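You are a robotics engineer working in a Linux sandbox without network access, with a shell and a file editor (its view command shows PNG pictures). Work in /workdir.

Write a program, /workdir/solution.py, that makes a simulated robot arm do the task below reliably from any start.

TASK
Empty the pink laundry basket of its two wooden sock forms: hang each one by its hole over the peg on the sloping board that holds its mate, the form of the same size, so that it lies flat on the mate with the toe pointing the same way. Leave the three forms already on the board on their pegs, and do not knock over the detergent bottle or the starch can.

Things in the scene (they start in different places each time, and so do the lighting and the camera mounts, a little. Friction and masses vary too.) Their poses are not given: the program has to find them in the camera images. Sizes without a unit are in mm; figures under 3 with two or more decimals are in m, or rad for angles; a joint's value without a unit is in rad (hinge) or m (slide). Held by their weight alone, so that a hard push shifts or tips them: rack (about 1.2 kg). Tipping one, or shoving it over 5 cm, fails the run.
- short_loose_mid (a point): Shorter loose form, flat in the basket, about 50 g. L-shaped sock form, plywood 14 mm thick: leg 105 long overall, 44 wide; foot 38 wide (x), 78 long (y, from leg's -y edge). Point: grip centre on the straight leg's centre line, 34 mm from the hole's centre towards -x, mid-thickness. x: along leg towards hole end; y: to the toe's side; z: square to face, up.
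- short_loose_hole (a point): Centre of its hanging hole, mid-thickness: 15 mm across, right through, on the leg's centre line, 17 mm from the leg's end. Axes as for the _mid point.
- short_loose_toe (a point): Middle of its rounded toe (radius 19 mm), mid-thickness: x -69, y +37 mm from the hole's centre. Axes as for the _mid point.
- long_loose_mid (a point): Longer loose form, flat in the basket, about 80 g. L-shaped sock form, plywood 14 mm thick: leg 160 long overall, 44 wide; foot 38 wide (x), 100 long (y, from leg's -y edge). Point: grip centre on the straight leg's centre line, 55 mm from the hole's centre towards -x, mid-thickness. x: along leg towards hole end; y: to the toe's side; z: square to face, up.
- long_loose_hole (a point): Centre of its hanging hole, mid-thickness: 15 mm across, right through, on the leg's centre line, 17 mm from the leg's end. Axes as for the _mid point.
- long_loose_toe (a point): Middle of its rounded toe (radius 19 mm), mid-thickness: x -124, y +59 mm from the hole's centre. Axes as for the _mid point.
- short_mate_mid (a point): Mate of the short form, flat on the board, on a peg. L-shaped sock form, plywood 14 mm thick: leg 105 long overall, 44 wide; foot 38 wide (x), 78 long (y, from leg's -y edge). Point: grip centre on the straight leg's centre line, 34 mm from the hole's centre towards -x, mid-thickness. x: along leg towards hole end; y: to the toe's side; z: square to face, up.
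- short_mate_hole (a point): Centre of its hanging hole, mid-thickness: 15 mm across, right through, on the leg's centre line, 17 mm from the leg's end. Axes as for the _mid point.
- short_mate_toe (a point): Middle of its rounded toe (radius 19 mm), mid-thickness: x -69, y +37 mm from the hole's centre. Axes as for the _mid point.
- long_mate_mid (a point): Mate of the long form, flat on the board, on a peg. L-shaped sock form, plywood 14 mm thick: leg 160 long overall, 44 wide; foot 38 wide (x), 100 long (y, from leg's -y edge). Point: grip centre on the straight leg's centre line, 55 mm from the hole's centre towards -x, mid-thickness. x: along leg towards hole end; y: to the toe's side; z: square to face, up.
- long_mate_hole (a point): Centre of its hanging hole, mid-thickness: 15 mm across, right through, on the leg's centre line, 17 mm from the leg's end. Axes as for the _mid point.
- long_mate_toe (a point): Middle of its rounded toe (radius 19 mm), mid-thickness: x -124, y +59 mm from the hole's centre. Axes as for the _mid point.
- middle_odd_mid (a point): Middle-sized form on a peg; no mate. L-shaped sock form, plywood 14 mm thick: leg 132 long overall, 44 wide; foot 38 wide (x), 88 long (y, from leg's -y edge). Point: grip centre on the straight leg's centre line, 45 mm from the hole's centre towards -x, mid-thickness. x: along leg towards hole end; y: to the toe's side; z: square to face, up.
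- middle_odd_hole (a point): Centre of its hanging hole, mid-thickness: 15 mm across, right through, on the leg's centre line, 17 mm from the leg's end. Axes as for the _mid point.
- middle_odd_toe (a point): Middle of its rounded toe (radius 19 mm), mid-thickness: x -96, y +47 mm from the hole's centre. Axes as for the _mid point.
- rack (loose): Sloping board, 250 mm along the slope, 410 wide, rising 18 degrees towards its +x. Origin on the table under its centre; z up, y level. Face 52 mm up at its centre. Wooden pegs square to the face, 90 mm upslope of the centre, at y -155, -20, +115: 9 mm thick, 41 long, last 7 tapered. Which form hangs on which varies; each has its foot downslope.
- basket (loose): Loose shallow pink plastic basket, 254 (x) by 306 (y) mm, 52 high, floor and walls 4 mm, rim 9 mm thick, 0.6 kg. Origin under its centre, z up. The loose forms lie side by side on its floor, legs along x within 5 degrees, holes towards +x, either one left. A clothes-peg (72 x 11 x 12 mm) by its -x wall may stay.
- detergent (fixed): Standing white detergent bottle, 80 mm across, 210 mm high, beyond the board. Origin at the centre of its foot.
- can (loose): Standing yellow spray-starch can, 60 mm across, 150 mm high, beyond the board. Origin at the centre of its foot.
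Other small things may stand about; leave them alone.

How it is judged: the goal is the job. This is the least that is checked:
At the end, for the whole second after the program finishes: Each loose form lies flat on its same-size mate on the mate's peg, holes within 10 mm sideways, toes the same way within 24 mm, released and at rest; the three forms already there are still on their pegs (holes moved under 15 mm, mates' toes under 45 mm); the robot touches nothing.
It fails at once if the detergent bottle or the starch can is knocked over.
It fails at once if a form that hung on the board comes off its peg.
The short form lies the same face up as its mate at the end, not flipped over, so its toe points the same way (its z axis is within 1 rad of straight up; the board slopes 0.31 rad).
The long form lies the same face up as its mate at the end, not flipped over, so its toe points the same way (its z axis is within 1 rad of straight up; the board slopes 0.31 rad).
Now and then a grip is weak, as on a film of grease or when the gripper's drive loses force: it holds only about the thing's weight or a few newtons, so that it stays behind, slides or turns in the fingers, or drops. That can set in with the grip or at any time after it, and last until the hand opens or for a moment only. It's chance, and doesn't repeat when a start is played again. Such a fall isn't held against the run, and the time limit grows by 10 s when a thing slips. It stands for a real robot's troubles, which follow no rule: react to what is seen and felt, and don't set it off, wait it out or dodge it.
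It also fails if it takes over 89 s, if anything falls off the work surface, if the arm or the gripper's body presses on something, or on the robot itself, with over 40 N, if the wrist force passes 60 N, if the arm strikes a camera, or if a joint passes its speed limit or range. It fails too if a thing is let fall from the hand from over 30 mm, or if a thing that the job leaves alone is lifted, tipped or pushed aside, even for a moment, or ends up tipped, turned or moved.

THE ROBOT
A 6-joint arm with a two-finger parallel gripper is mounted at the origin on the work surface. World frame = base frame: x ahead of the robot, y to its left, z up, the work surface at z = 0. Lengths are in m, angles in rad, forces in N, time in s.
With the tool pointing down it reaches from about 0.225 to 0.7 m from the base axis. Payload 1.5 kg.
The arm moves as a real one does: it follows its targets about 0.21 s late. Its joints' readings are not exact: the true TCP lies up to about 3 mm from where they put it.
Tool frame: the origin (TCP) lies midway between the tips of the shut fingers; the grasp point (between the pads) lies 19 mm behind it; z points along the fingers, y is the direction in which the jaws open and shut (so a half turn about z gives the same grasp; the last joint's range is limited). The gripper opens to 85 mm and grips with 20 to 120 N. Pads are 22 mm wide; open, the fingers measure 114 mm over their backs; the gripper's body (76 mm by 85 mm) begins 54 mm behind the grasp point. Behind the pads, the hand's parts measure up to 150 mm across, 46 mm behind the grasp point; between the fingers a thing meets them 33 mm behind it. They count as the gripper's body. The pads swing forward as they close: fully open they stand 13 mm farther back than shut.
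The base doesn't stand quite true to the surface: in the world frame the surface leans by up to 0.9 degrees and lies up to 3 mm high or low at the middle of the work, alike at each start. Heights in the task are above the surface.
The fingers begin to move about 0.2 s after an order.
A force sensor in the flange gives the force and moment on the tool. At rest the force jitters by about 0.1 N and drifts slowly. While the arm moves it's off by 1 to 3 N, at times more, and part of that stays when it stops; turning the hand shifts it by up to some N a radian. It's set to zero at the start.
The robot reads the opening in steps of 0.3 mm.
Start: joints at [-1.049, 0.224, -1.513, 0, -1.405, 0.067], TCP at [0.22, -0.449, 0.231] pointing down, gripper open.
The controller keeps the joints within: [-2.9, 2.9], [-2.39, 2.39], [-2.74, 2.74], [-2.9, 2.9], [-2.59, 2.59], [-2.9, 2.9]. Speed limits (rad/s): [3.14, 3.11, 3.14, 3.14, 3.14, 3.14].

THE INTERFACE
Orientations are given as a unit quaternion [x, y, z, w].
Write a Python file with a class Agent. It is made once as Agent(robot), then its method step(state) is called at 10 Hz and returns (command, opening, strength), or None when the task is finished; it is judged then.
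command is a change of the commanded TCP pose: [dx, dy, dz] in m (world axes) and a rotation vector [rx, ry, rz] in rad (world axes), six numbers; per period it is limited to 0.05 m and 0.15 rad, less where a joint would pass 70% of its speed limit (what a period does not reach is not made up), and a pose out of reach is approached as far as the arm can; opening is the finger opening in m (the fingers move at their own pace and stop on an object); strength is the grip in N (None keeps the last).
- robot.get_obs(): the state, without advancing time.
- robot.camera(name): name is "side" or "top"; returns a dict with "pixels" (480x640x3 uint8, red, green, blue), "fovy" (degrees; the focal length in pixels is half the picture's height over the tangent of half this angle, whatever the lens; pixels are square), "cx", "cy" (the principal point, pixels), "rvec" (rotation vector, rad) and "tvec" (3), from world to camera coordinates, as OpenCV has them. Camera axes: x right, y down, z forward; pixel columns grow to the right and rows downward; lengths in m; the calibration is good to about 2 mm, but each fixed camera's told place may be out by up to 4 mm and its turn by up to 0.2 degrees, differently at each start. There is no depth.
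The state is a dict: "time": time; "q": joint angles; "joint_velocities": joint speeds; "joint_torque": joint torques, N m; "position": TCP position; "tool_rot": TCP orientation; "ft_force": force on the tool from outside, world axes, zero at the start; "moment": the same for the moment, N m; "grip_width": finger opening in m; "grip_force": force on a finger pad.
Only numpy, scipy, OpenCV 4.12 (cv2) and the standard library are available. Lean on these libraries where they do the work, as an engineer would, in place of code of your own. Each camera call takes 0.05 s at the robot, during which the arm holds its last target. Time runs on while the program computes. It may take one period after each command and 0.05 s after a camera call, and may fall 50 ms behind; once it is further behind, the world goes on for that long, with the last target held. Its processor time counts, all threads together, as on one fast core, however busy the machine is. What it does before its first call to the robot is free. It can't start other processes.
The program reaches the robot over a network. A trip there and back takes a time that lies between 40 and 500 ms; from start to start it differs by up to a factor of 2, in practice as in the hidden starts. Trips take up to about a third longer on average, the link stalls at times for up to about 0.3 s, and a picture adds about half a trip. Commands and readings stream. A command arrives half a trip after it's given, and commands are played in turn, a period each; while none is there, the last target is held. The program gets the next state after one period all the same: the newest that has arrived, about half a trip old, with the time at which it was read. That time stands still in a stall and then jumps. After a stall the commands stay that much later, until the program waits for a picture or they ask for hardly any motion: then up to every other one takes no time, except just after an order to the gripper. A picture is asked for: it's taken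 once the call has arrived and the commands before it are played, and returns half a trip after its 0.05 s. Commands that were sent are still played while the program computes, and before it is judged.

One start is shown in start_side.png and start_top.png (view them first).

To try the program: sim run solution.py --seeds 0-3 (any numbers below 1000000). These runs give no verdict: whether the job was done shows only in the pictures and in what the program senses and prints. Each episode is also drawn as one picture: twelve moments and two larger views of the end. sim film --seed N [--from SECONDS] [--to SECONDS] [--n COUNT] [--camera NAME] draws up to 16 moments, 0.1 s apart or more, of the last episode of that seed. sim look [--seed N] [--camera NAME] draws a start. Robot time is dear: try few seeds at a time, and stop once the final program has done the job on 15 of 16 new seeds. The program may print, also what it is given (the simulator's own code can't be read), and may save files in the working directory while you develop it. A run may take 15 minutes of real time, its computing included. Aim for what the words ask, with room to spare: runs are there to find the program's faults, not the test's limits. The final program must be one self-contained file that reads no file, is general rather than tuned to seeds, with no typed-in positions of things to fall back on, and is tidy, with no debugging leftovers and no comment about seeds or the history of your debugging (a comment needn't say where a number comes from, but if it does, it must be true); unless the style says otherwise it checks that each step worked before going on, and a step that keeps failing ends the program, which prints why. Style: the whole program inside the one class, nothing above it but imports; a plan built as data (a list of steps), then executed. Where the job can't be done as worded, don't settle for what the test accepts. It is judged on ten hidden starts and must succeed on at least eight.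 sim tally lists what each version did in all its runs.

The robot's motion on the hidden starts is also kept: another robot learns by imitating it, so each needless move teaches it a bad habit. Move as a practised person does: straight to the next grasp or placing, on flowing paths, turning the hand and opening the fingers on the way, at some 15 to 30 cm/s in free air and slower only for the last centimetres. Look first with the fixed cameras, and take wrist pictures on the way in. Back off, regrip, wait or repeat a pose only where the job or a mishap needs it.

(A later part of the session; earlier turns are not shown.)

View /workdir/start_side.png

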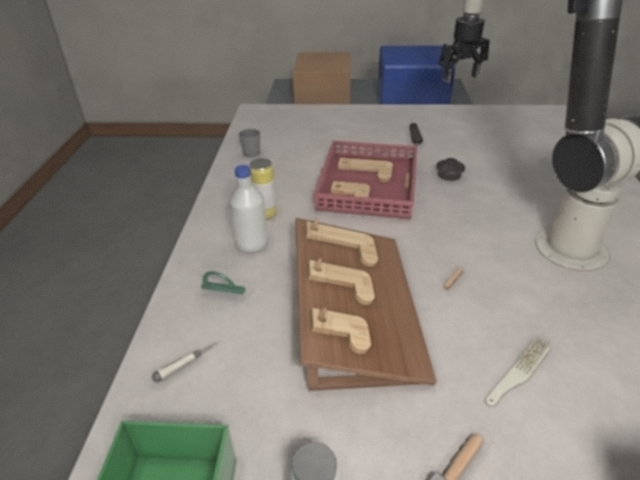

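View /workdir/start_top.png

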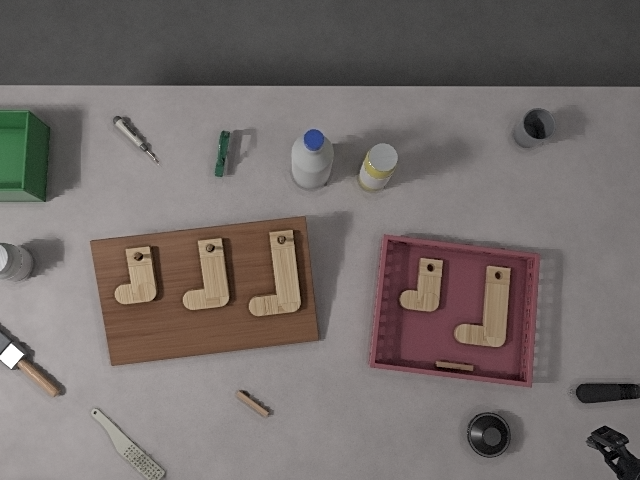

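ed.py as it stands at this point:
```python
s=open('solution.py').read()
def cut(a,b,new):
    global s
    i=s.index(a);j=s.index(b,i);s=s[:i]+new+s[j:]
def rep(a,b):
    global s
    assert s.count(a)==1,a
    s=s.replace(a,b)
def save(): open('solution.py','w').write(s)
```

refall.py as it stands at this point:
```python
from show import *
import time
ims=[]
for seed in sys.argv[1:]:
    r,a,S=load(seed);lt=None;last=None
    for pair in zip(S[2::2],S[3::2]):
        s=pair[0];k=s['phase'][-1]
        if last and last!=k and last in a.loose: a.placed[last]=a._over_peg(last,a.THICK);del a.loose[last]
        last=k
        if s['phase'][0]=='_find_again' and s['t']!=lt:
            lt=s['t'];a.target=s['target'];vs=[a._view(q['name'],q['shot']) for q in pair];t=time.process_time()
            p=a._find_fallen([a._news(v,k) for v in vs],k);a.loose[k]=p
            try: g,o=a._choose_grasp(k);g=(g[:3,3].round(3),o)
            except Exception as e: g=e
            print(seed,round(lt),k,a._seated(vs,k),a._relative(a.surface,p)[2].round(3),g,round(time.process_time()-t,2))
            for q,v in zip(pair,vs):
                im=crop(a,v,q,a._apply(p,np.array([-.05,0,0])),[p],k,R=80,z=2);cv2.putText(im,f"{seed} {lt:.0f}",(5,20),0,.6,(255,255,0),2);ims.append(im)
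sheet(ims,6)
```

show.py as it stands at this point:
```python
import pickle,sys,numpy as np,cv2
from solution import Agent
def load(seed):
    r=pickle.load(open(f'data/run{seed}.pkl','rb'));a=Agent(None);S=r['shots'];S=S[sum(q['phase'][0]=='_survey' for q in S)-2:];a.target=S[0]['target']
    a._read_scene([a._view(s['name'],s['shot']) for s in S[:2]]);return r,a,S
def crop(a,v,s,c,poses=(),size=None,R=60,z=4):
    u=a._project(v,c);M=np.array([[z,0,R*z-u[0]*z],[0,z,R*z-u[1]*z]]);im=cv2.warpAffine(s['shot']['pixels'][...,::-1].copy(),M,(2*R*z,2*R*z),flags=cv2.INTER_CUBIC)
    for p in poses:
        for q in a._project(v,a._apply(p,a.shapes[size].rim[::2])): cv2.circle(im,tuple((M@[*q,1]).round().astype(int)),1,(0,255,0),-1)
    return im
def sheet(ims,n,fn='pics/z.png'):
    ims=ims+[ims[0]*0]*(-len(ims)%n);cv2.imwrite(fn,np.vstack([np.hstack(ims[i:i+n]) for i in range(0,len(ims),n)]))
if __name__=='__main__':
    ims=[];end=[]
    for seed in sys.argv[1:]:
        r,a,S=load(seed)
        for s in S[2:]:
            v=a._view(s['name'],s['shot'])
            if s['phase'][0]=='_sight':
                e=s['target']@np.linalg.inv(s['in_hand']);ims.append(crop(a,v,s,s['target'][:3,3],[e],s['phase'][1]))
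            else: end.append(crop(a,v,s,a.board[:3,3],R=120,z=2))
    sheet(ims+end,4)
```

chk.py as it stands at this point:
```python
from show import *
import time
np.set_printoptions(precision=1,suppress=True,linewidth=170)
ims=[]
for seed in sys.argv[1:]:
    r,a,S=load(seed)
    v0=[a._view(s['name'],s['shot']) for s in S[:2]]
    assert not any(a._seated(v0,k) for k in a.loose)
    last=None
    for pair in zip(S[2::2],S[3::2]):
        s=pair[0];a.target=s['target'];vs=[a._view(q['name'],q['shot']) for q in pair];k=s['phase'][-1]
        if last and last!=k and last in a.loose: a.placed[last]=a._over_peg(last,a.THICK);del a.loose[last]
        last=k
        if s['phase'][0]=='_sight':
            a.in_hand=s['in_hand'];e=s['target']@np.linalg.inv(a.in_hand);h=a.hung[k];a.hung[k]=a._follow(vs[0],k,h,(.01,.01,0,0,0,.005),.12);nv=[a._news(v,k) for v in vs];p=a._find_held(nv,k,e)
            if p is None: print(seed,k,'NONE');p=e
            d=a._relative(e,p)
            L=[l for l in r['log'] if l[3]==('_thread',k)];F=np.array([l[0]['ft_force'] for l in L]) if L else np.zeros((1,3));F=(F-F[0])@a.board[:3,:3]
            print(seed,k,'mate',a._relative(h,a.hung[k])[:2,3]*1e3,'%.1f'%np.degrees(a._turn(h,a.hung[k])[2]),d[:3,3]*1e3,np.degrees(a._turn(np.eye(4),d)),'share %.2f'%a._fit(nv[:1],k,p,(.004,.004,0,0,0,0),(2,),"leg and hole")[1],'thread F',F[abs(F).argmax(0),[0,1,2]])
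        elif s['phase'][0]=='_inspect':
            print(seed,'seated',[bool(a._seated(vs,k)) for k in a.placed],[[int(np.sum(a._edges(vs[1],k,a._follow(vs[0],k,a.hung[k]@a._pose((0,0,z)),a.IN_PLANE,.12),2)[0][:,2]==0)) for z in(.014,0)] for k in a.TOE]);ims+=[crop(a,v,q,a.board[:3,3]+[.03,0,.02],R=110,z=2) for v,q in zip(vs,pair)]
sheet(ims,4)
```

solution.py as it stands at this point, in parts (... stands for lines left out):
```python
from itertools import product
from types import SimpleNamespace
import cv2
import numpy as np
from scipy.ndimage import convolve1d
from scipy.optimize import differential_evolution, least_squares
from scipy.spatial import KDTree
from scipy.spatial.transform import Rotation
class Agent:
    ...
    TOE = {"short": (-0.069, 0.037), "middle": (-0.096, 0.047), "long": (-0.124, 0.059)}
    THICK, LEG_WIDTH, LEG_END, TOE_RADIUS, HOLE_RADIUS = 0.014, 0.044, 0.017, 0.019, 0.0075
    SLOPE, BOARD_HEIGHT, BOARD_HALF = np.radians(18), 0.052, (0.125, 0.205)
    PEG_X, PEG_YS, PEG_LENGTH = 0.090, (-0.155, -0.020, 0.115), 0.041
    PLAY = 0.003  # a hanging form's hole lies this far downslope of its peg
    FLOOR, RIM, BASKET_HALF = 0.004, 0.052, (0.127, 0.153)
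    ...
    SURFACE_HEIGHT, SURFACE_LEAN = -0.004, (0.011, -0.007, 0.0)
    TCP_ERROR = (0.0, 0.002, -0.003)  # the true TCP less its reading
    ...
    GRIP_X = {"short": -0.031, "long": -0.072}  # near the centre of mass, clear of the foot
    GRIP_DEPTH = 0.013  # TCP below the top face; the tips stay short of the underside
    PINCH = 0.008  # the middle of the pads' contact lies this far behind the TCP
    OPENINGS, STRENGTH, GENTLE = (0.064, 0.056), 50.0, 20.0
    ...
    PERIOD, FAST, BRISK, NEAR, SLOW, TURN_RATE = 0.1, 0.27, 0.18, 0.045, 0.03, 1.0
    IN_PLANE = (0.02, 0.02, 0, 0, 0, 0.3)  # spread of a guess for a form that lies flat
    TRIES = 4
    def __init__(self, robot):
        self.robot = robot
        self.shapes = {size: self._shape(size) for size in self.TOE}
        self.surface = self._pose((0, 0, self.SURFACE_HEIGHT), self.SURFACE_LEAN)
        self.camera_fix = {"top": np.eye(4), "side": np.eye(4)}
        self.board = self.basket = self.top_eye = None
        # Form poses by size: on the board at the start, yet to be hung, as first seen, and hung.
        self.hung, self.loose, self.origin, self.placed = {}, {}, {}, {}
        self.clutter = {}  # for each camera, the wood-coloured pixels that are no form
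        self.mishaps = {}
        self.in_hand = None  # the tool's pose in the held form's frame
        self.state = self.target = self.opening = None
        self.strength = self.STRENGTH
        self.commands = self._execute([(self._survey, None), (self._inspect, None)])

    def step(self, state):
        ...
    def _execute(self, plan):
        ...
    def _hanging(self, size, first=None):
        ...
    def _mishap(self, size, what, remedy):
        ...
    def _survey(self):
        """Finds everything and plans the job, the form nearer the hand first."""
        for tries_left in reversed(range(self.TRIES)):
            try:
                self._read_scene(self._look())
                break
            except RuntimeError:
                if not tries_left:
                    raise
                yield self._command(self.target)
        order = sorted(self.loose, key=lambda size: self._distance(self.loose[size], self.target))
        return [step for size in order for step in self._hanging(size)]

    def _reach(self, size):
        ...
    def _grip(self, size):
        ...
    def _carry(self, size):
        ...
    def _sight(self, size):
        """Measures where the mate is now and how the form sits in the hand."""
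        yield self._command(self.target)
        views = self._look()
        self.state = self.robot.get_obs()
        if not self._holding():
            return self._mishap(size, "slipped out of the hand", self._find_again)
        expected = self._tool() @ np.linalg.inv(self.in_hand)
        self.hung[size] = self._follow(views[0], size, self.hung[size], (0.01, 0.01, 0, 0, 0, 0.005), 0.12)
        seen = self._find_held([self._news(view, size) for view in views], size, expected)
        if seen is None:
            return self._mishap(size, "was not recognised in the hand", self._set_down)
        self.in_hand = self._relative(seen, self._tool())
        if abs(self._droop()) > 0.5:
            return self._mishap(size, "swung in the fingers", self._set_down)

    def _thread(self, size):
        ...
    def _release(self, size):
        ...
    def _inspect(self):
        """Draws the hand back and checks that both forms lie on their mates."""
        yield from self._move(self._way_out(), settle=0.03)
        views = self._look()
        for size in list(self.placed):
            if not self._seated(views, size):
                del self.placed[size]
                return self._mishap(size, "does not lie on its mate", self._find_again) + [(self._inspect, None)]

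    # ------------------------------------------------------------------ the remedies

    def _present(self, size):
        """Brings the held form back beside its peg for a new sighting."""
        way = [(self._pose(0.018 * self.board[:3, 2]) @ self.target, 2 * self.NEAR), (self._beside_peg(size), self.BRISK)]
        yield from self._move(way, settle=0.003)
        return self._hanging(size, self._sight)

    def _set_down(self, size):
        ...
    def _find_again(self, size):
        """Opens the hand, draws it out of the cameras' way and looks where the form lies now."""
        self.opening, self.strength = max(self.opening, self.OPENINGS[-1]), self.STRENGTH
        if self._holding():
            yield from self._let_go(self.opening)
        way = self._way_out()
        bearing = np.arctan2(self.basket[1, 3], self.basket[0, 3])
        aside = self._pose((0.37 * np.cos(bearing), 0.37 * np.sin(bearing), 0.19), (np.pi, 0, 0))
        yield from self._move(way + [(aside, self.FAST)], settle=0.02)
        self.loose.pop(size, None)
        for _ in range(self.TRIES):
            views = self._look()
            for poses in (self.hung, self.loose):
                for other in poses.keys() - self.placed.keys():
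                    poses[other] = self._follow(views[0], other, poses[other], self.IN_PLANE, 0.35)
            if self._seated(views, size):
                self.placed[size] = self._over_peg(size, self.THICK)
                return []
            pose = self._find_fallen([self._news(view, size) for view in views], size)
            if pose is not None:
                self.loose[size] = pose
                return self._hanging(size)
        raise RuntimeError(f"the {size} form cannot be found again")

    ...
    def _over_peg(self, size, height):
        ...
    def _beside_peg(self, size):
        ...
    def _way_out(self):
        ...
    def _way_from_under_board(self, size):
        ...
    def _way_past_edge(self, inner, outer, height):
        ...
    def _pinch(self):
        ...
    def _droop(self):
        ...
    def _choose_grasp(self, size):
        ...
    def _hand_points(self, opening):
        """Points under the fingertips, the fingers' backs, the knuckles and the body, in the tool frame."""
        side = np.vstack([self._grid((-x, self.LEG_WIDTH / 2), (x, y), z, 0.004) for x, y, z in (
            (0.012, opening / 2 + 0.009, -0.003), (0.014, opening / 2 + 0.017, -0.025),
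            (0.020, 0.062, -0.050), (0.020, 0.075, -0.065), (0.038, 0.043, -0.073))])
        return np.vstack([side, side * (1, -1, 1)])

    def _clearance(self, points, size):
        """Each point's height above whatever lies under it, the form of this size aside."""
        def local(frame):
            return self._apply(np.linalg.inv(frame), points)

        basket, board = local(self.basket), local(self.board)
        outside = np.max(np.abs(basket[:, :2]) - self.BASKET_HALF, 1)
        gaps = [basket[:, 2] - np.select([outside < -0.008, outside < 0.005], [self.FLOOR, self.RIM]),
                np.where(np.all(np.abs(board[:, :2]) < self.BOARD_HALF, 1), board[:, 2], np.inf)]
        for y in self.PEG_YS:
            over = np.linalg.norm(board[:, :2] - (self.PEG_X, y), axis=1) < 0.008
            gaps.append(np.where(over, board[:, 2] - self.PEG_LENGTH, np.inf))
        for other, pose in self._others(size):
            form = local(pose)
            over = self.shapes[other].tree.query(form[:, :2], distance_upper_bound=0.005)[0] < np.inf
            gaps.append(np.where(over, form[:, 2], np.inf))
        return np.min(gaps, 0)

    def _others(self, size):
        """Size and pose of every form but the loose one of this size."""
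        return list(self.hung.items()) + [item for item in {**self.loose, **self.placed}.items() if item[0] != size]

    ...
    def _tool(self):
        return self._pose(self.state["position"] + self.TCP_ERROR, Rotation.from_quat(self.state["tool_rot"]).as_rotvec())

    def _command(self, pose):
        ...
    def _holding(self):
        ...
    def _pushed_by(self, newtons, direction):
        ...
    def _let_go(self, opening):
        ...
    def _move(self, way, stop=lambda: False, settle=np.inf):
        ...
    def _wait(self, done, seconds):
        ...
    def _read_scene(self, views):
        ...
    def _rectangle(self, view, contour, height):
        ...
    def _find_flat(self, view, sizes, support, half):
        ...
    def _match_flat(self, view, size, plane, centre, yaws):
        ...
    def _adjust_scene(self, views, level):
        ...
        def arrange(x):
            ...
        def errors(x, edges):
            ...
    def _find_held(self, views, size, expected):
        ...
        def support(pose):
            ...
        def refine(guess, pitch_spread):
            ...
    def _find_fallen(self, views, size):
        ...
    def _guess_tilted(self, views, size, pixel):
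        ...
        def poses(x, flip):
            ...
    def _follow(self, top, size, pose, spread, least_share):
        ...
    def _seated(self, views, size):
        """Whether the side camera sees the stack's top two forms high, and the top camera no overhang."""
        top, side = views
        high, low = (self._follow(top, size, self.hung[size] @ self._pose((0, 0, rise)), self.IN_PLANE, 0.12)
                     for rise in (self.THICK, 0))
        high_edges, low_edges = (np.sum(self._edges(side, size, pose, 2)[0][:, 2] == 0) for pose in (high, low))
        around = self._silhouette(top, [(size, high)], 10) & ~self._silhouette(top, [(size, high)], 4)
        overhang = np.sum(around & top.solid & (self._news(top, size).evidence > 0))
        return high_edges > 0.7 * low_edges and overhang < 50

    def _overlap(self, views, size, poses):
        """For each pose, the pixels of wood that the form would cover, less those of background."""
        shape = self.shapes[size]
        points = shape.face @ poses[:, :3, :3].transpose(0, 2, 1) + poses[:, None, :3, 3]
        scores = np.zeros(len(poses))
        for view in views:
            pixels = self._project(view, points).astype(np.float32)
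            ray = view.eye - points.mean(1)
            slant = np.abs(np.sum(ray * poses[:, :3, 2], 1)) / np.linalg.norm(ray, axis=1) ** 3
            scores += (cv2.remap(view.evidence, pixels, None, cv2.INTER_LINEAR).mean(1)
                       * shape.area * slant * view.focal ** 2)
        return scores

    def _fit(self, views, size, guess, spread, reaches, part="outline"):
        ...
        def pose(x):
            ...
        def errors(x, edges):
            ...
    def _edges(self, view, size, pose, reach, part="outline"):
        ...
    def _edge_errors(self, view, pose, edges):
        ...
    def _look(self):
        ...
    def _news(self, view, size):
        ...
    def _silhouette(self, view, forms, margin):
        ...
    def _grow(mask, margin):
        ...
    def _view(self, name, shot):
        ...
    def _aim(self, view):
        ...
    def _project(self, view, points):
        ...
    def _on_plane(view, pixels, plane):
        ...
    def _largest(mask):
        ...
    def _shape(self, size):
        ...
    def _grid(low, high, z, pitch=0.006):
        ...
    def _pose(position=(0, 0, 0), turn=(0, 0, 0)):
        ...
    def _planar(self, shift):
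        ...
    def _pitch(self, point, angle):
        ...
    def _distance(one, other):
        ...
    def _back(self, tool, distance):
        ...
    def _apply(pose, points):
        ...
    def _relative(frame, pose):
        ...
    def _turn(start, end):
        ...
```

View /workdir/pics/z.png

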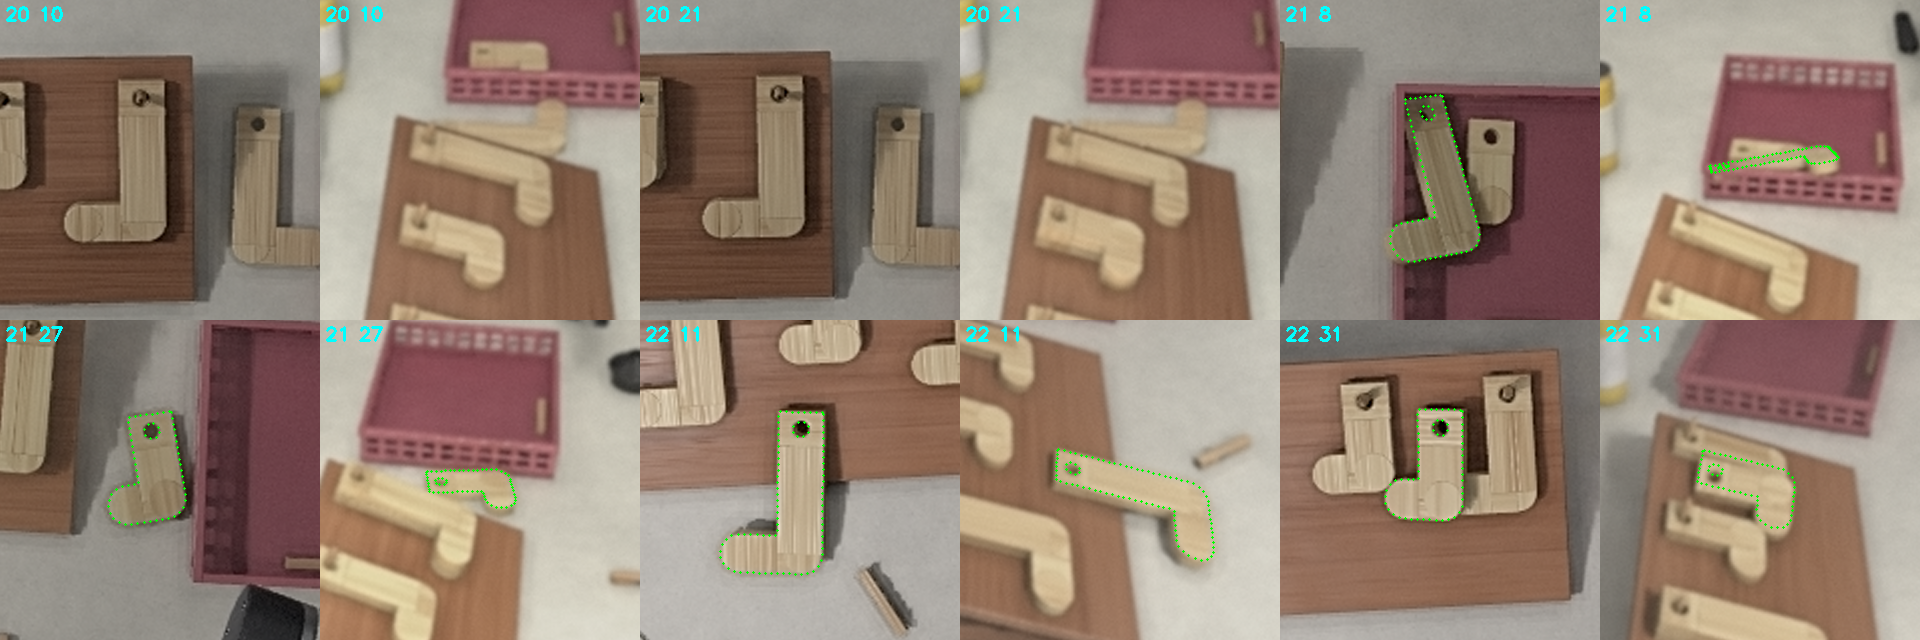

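```bash
cd /workdir; python3 - <<'E'
from ed import *
rep("            if self._seated(views, size):\n","            if self._seated(views, size) and not self._stray(views[0]):\n")
rep('''self._find_again) + [(self._inspect, None)]
''','''self._find_again) + [(self._inspect, None)]
        if self._stray(views[0]):
            raise RuntimeError("a form lies astray")
''')
rep('''    def _overlap''','''    def _stray(self, top):
        """Whether the top camera sees a form's worth of wood where no form is known to be."""
        new = top.solid & (self._news(top, None).evidence > 0)
        return new.sum() > 600 and cv2.contourArea(self._largest(new)) > 600

    def _overlap''')
rep("outside < 0.005","outside < 0.003");rep("opening / 2 + 0.017","opening / 2 + 0.015")
rep("        yield self._command(self.target)\n        views = self._look()","        yield self._command(self.target)  # lets the arm come to rest\n        views = self._look()")
rep('''        way = [(self._pose(0.018 * self.board[:3, 2]) @ self.target, 2 * self.NEAR), (self._beside_peg(size), self.BRISK)]
        yield from self._move(way, settle=0.003)''','''        off_peg = self._pose(0.018 * self.board[:3, 2]) @ self.target
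        yield from self._move([(off_peg, 2 * self.NEAR), (self._beside_peg(size), self.BRISK)], settle=0.003)''')
rep("0.018 * self.board","0.03 * self.board")
rep('''        return self._pose(self.state["position"] + self.TCP_ERROR, Rotation.from_quat(self.state["tool_rot"]).as_rotvec())''','''        turn = Rotation.from_quat(self.state["tool_rot"]).as_rotvec()
        return self._pose(self.state["position"] + self.TCP_ERROR, turn)''')
rep("        # Form poses by size: on the board at the start, yet to be hung, as first seen, and hung.\n        self.hung, self.loose, self.origin, self.placed = {}, {}, {}, {}\n",
"""        self.hung = {}  # poses, by size, of the forms that were on the board at the start
        self.loose = {}  # ... of the forms yet to be hung
        self.origin = {}  # ... of those forms as they lay in the basket
        self.placed = {}  # ... of the forms laid on their mates
""")
rep("every form but the loose one of this size","every form but the movable one of this size")
rep("the side camera sees the stack's top two forms high,","the side camera sees a stack two forms high on the peg,")
save()
E
sed -i "s/print(seed,'seated',/print(seed,'stray',a._stray(vs[0]),'seated',/" chk.py
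python3 chk.py 0 1 2 3 4 5 6 7 8 14 15 16 17 20 22 | grep stray | cut -c1-50; python3 refall.py 18 21 22; sim run solution.py --seeds 200-205
```

```text
0 stray False seated [True, True] [[45, 25], [7, 4
1 stray False seated [True, True] [[60, 37], [22, 
2 stray False seated [True, True] [[71, 42], [34, 
3 stray False seated [True, True] [[72, 40], [26, 
4 stray False seated [True, True] [[41, 27], [33, 
5 stray False seated [True, True] [[52, 26], [11, 
6 stray False seated [True, True] [[74, 47], [30, 
7 stray False seated [True, True] [[74, 45], [32, 
8 stray False seated [True, True] [[71, 44], [28, 
14 stray False seated [True, True] [[69, 33], [29,
15 stray False seated [True, True] [[49, 38], [9, 
16 stray False seated [False, False] [[34, 50], [2
16 stray False seated [True, True] [[37, 52], [27,
17 stray False seated [True, True] [[74, 42], [10,
20 stray True seated [True, True] [[72, 46], [27, 
22 stray False seated [True, True] [[70, 56], [20,
18 10 short False [0.166 0.01  0.986 0.089] (array([-0.031,  0.   , -0.007]), 0.056) 0.73
21 8 long False [-0.132  0.383  0.914  0.031] (array([-0.072,  0.   , -0.01 ]), 0.056) 0.93
21 27 short False [-0.     0.     1.     0.014] the short form lies where the fingers have no room to grip it 0.25
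22 11 long False [ 0.216 -0.006  0.976  0.047] (array([-0.072,  0.   , -0.013]), 0.064) 0.79
22 31 short False [ 0.222 -0.211  0.952  0.098] (array([-0.031,  0.   , -0.013]), 0.064) 0.45
seed 200: ran (22.22 s, 0.3 s of it while the program computed)
  peaks (forces smoothed over 0.04 s; joint_speed as a share of its limit): {'wrist_N': 18.3, 'joint_speed': 0.24}
  printed:
    Done: both forms lie on their mates.
seed 201: ran (22.42 s, 0.25 s of it while the program computed)
  peaks (forces smoothed over 0.04 s; joint_speed as a share of its limit): {'wrist_N': 18.59, 'joint_speed': 0.23}
  printed:
    Done: both forms lie on their mates.
seed 202: ran (23.65 s, 0.21 s of it while the program computed)
  peaks (forces smoothed over 0.04 s; joint_speed as a share of its limit): {'wrist_N': 17.58, 'joint_speed': 0.24}
  printed:
    Done: both forms lie on their mates.
seed 203: ran (22.84 s, 0.26 s of it while the program computed)
  peaks (forces smoothed over 0.04 s; joint_speed as a share of its limit): {'wrist_N': 18.82, 'joint_speed': 0.27}
  printed:
    Done: both forms lie on their mates.
seed 204: ran (23.5 s, 0.34 s of it while the program computed)
  peaks (forces smoothed over 0.04 s; joint_speed as a share of its limit): {'wrist_N': 18.3, 'joint_speed': 0.25}
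  printed:
    Done: both forms lie on their mates.
seed 205: ran (27.92 s, 0.41 s of it while the program computed)
  peaks (forces smoothed over 0.04 s; joint_speed as a share of its limit): {'wrist_N': 18.79, 'joint_speed': 0.26}
  printed:
    Mishap: the long form slipped out of the hand.
    Done: both forms lie on their mates.
seed 200 drawn, picture: /workdir/pics/film_44_200.png
seed 201 drawn, picture: /workdir/pics/film_44_201.png
seed 202 drawn, picture: /workdir/pics/film_44_202.png
seed 203 drawn, picture: /workdir/pics/film_44_203.png
seed 204 drawn, picture: /workdir/pics/film_44_204.png
seed 205 drawn, picture: /workdir/pics/film_44_205.png
6 run
```

```bash
cd /workdir; sim run solution.py --seeds 206-210 | grep -v drawn; python3 -c "
import cv2;print(cv2.imread('pics/film_44_205.png').shape)"
```

View /workdir/pics/film_44_205.png

```text
seed 206: ran (23.37 s, 0.33 s of it while the program computed)
  peaks (forces smoothed over 0.04 s; joint_speed as a share of its limit): {'wrist_N': 16.44, 'joint_speed': 0.25}
  printed:
    Done: both forms lie on their mates.
seed 207: ran (23.21 s, 0.33 s of it while the program computed)
  peaks (forces smoothed over 0.04 s; joint_speed as a share of its limit): {'wrist_N': 16.52, 'joint_speed': 0.24}
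  printed:
    Done: both forms lie on their mates.
seed 208: ran (24.53 s, 0.22 s of it while the program computed)
  peaks (forces smoothed over 0.04 s; joint_speed as a share of its limit): {'wrist_N': 16.85, 'joint_speed': 0.2}
  printed:
    Done: both forms lie on their mates.
seed 209: ran (23.61 s, 0.28 s of it while the program computed)
  peaks (forces smoothed over 0.04 s; joint_speed as a share of its limit): {'wrist_N': 19.03, 'joint_speed': 0.27}
  printed:
    Done: both forms lie on their mates.
seed 210: ran (22.49 s, 0.25 s of it while the program computed)
  peaks (forces smoothed over 0.04 s; joint_speed as a share of its limit): {'wrist_N': 20.65, 'joint_speed': 0.27}
  printed:
    Done: both forms lie on their mates.
5 run
(1125, 1200, 3)
```

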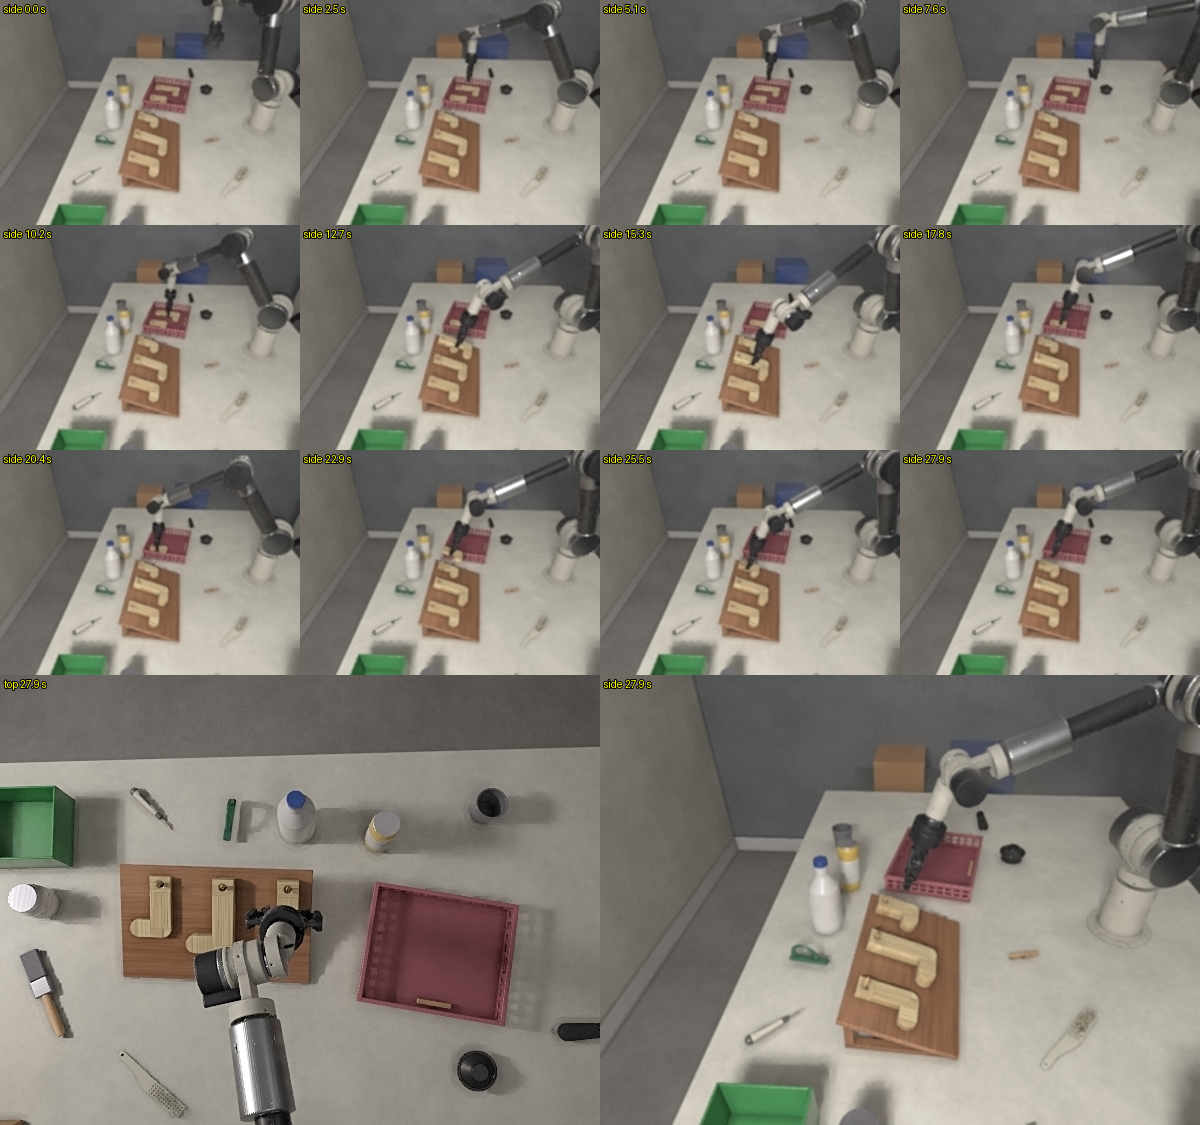

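```bash
cd /workdir; ls pics/film_*_215.png 2>/dev/null || sim run solution.py --seeds 211-215 | grep -v drawn; python3 - <<'E'
import cv2,glob,numpy as np
from show import sheet
ims=[]
for s in range(200,216):
    im=cv2.imread(glob.glob(f'pics/film_*_{s}.png')[0]);t=cv2.resize(np.hstack([im[810:1075,60:540],im[810:1075,800:1030]]),None,fx=.95,fy=.95);cv2.putText(t,str(s),(5,20),0,.7,(0,255,255),2);ims.append(t)
sheet(ims,3)
E
sim tally
```

View /workdir/pics/z.png

```text
seed 211: ran (22.41 s, 0.27 s of it while the program computed)
  peaks (forces smoothed over 0.04 s; joint_speed as a share of its limit): {'wrist_N': 16.35, 'joint_speed': 0.24}
  printed:
    Done: both forms lie on their mates.
seed 212: ran (28.33 s, 0.33 s of it while the program computed)
  peaks (forces smoothed over 0.04 s; joint_speed as a share of its limit): {'wrist_N': 15.59, 'joint_speed': 0.26}
  printed:
    Mishap: the short form slipped out of the hand.
    Done: both forms lie on their mates.
seed 213: ran (22.93 s, 0.34 s of it while the program computed)
  peaks (forces smoothed over 0.04 s; joint_speed as a share of its limit): {'wrist_N': 16.5, 'joint_speed': 0.24}
  printed:
    Done: both forms lie on their mates.
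seed 214: ran (22.01 s, 0.34 s of it while the program computed)
  peaks (forces smoothed over 0.04 s; joint_speed as a share of its limit): {'wrist_N': 16.43, 'joint_speed': 0.25}
  printed:
    Done: both forms lie on their mates.
seed 215: ran (22.89 s, 0.26 s of it while the program computed)
  peaks (forces smoothed over 0.04 s; joint_speed as a share of its limit): {'wrist_N': 19.24, 'joint_speed': 0.2}
  printed:
    Done: both forms lie on their mates.
5 run
version 1, grab.py: 6 runs, on seeds 0-5; peak wrist force 0 N, highest fall 0 mm, largest shift of a thing to be left alone 0 mm
version 2, touch.py: 3 runs, on seeds 0-2; peak wrist force 16 N, highest fall 0 mm, largest shift of a thing to be left alone 3 mm
version 3, dev.py: 3 runs, on seeds 0-2; peak wrist force 21 N, highest fall 0 mm, largest shift of a thing to be left alone 2 mm
version 4, dev.py: 6 runs, on seeds 3-8; peak wrist force 17 N, highest fall 0 mm, largest shift of a thing to be left alone 0 mm
version 5, dev.py: 6 runs, on seeds 3-8; peak wrist force 20 N, highest fall 2 mm, largest shift of a thing to be left alone 0 mm
version 6, dev.py: 5 runs, on seeds 10-14; peak wrist force 34 N, highest fall 55 mm, largest shift of a thing to be left alone 4 mm
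version 7, dev.py: 1 runs, on seeds 15; peak wrist force 22 N, highest fall 6 mm, largest shift of a thing to be left alone 5 mm
version 8, dev.py: 1 runs, on seeds 16; peak wrist force 42 N, highest fall 13 mm, largest shift of a thing to be left alone 25 mm
version 9, dev.py: 3 runs, on seeds 17-19; peak wrist force 33 N, highest fall 126 mm, largest shift of a thing to be left alone 74 mm
version 10, dev.py: 1 runs, on seeds 16; peak wrist force 37 N, highest fall 5 mm, largest shift of a thing to be left alone 22 mm
version 11, dev.py: 3 runs, on seeds 20-22; peak wrist force 25 N, highest fall 99 mm, largest shift of a thing to be left alone 9 mm
version 12, solution.py as it stands: 16 runs, on seeds 200-215; peak wrist force 21 N, highest fall 2 mm, largest shift of a thing to be left alone 1 mm
```

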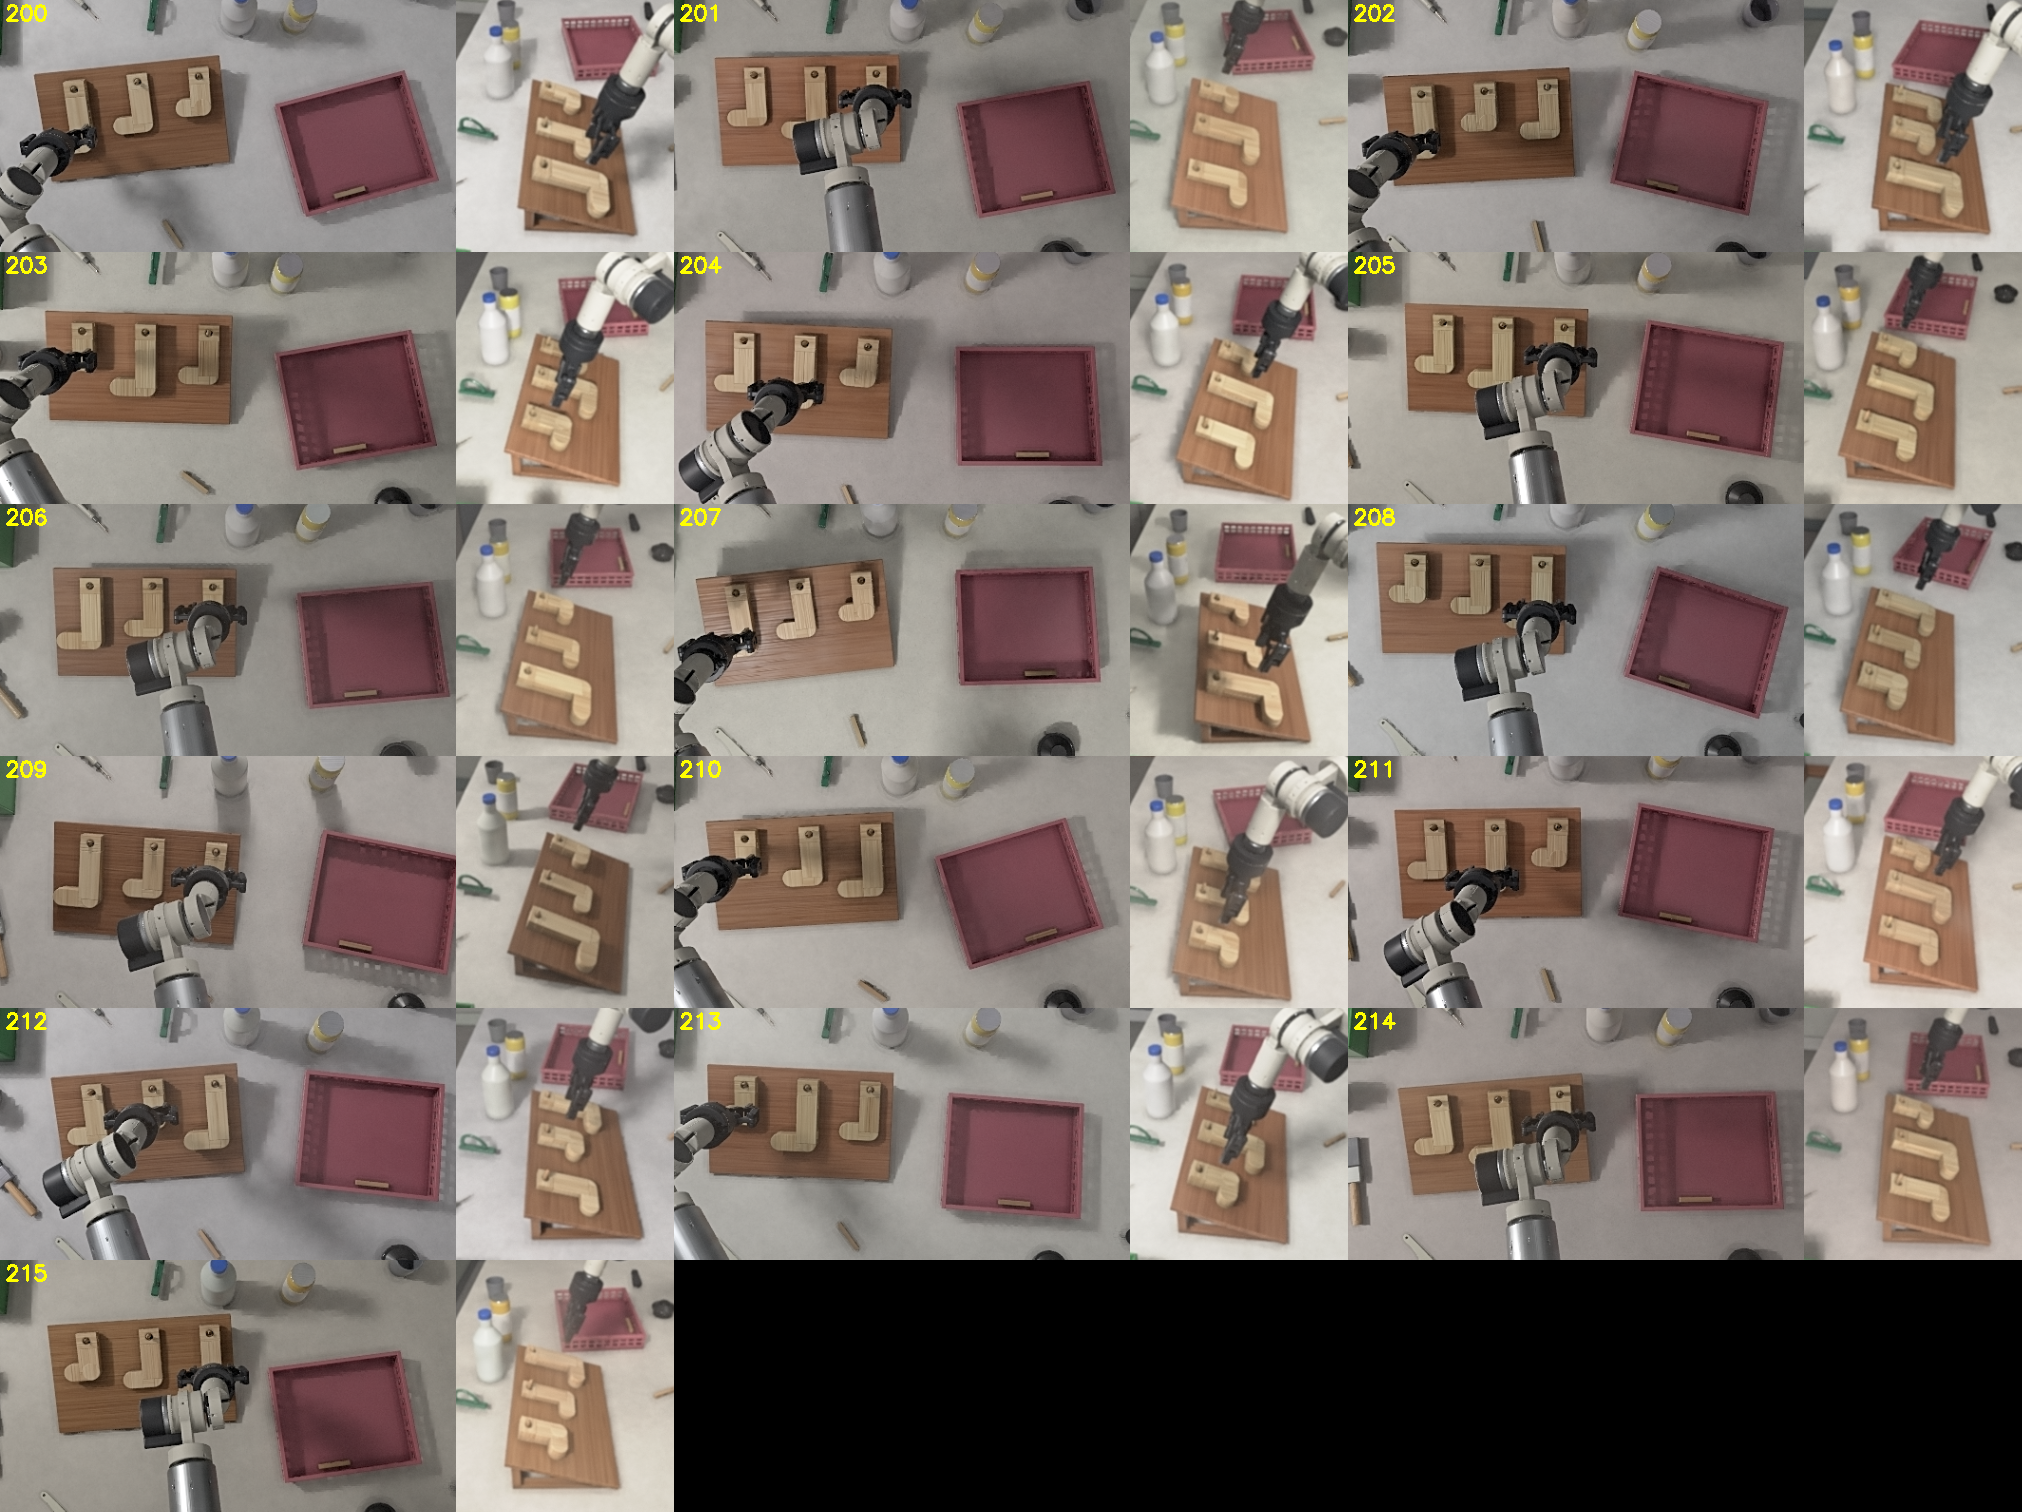

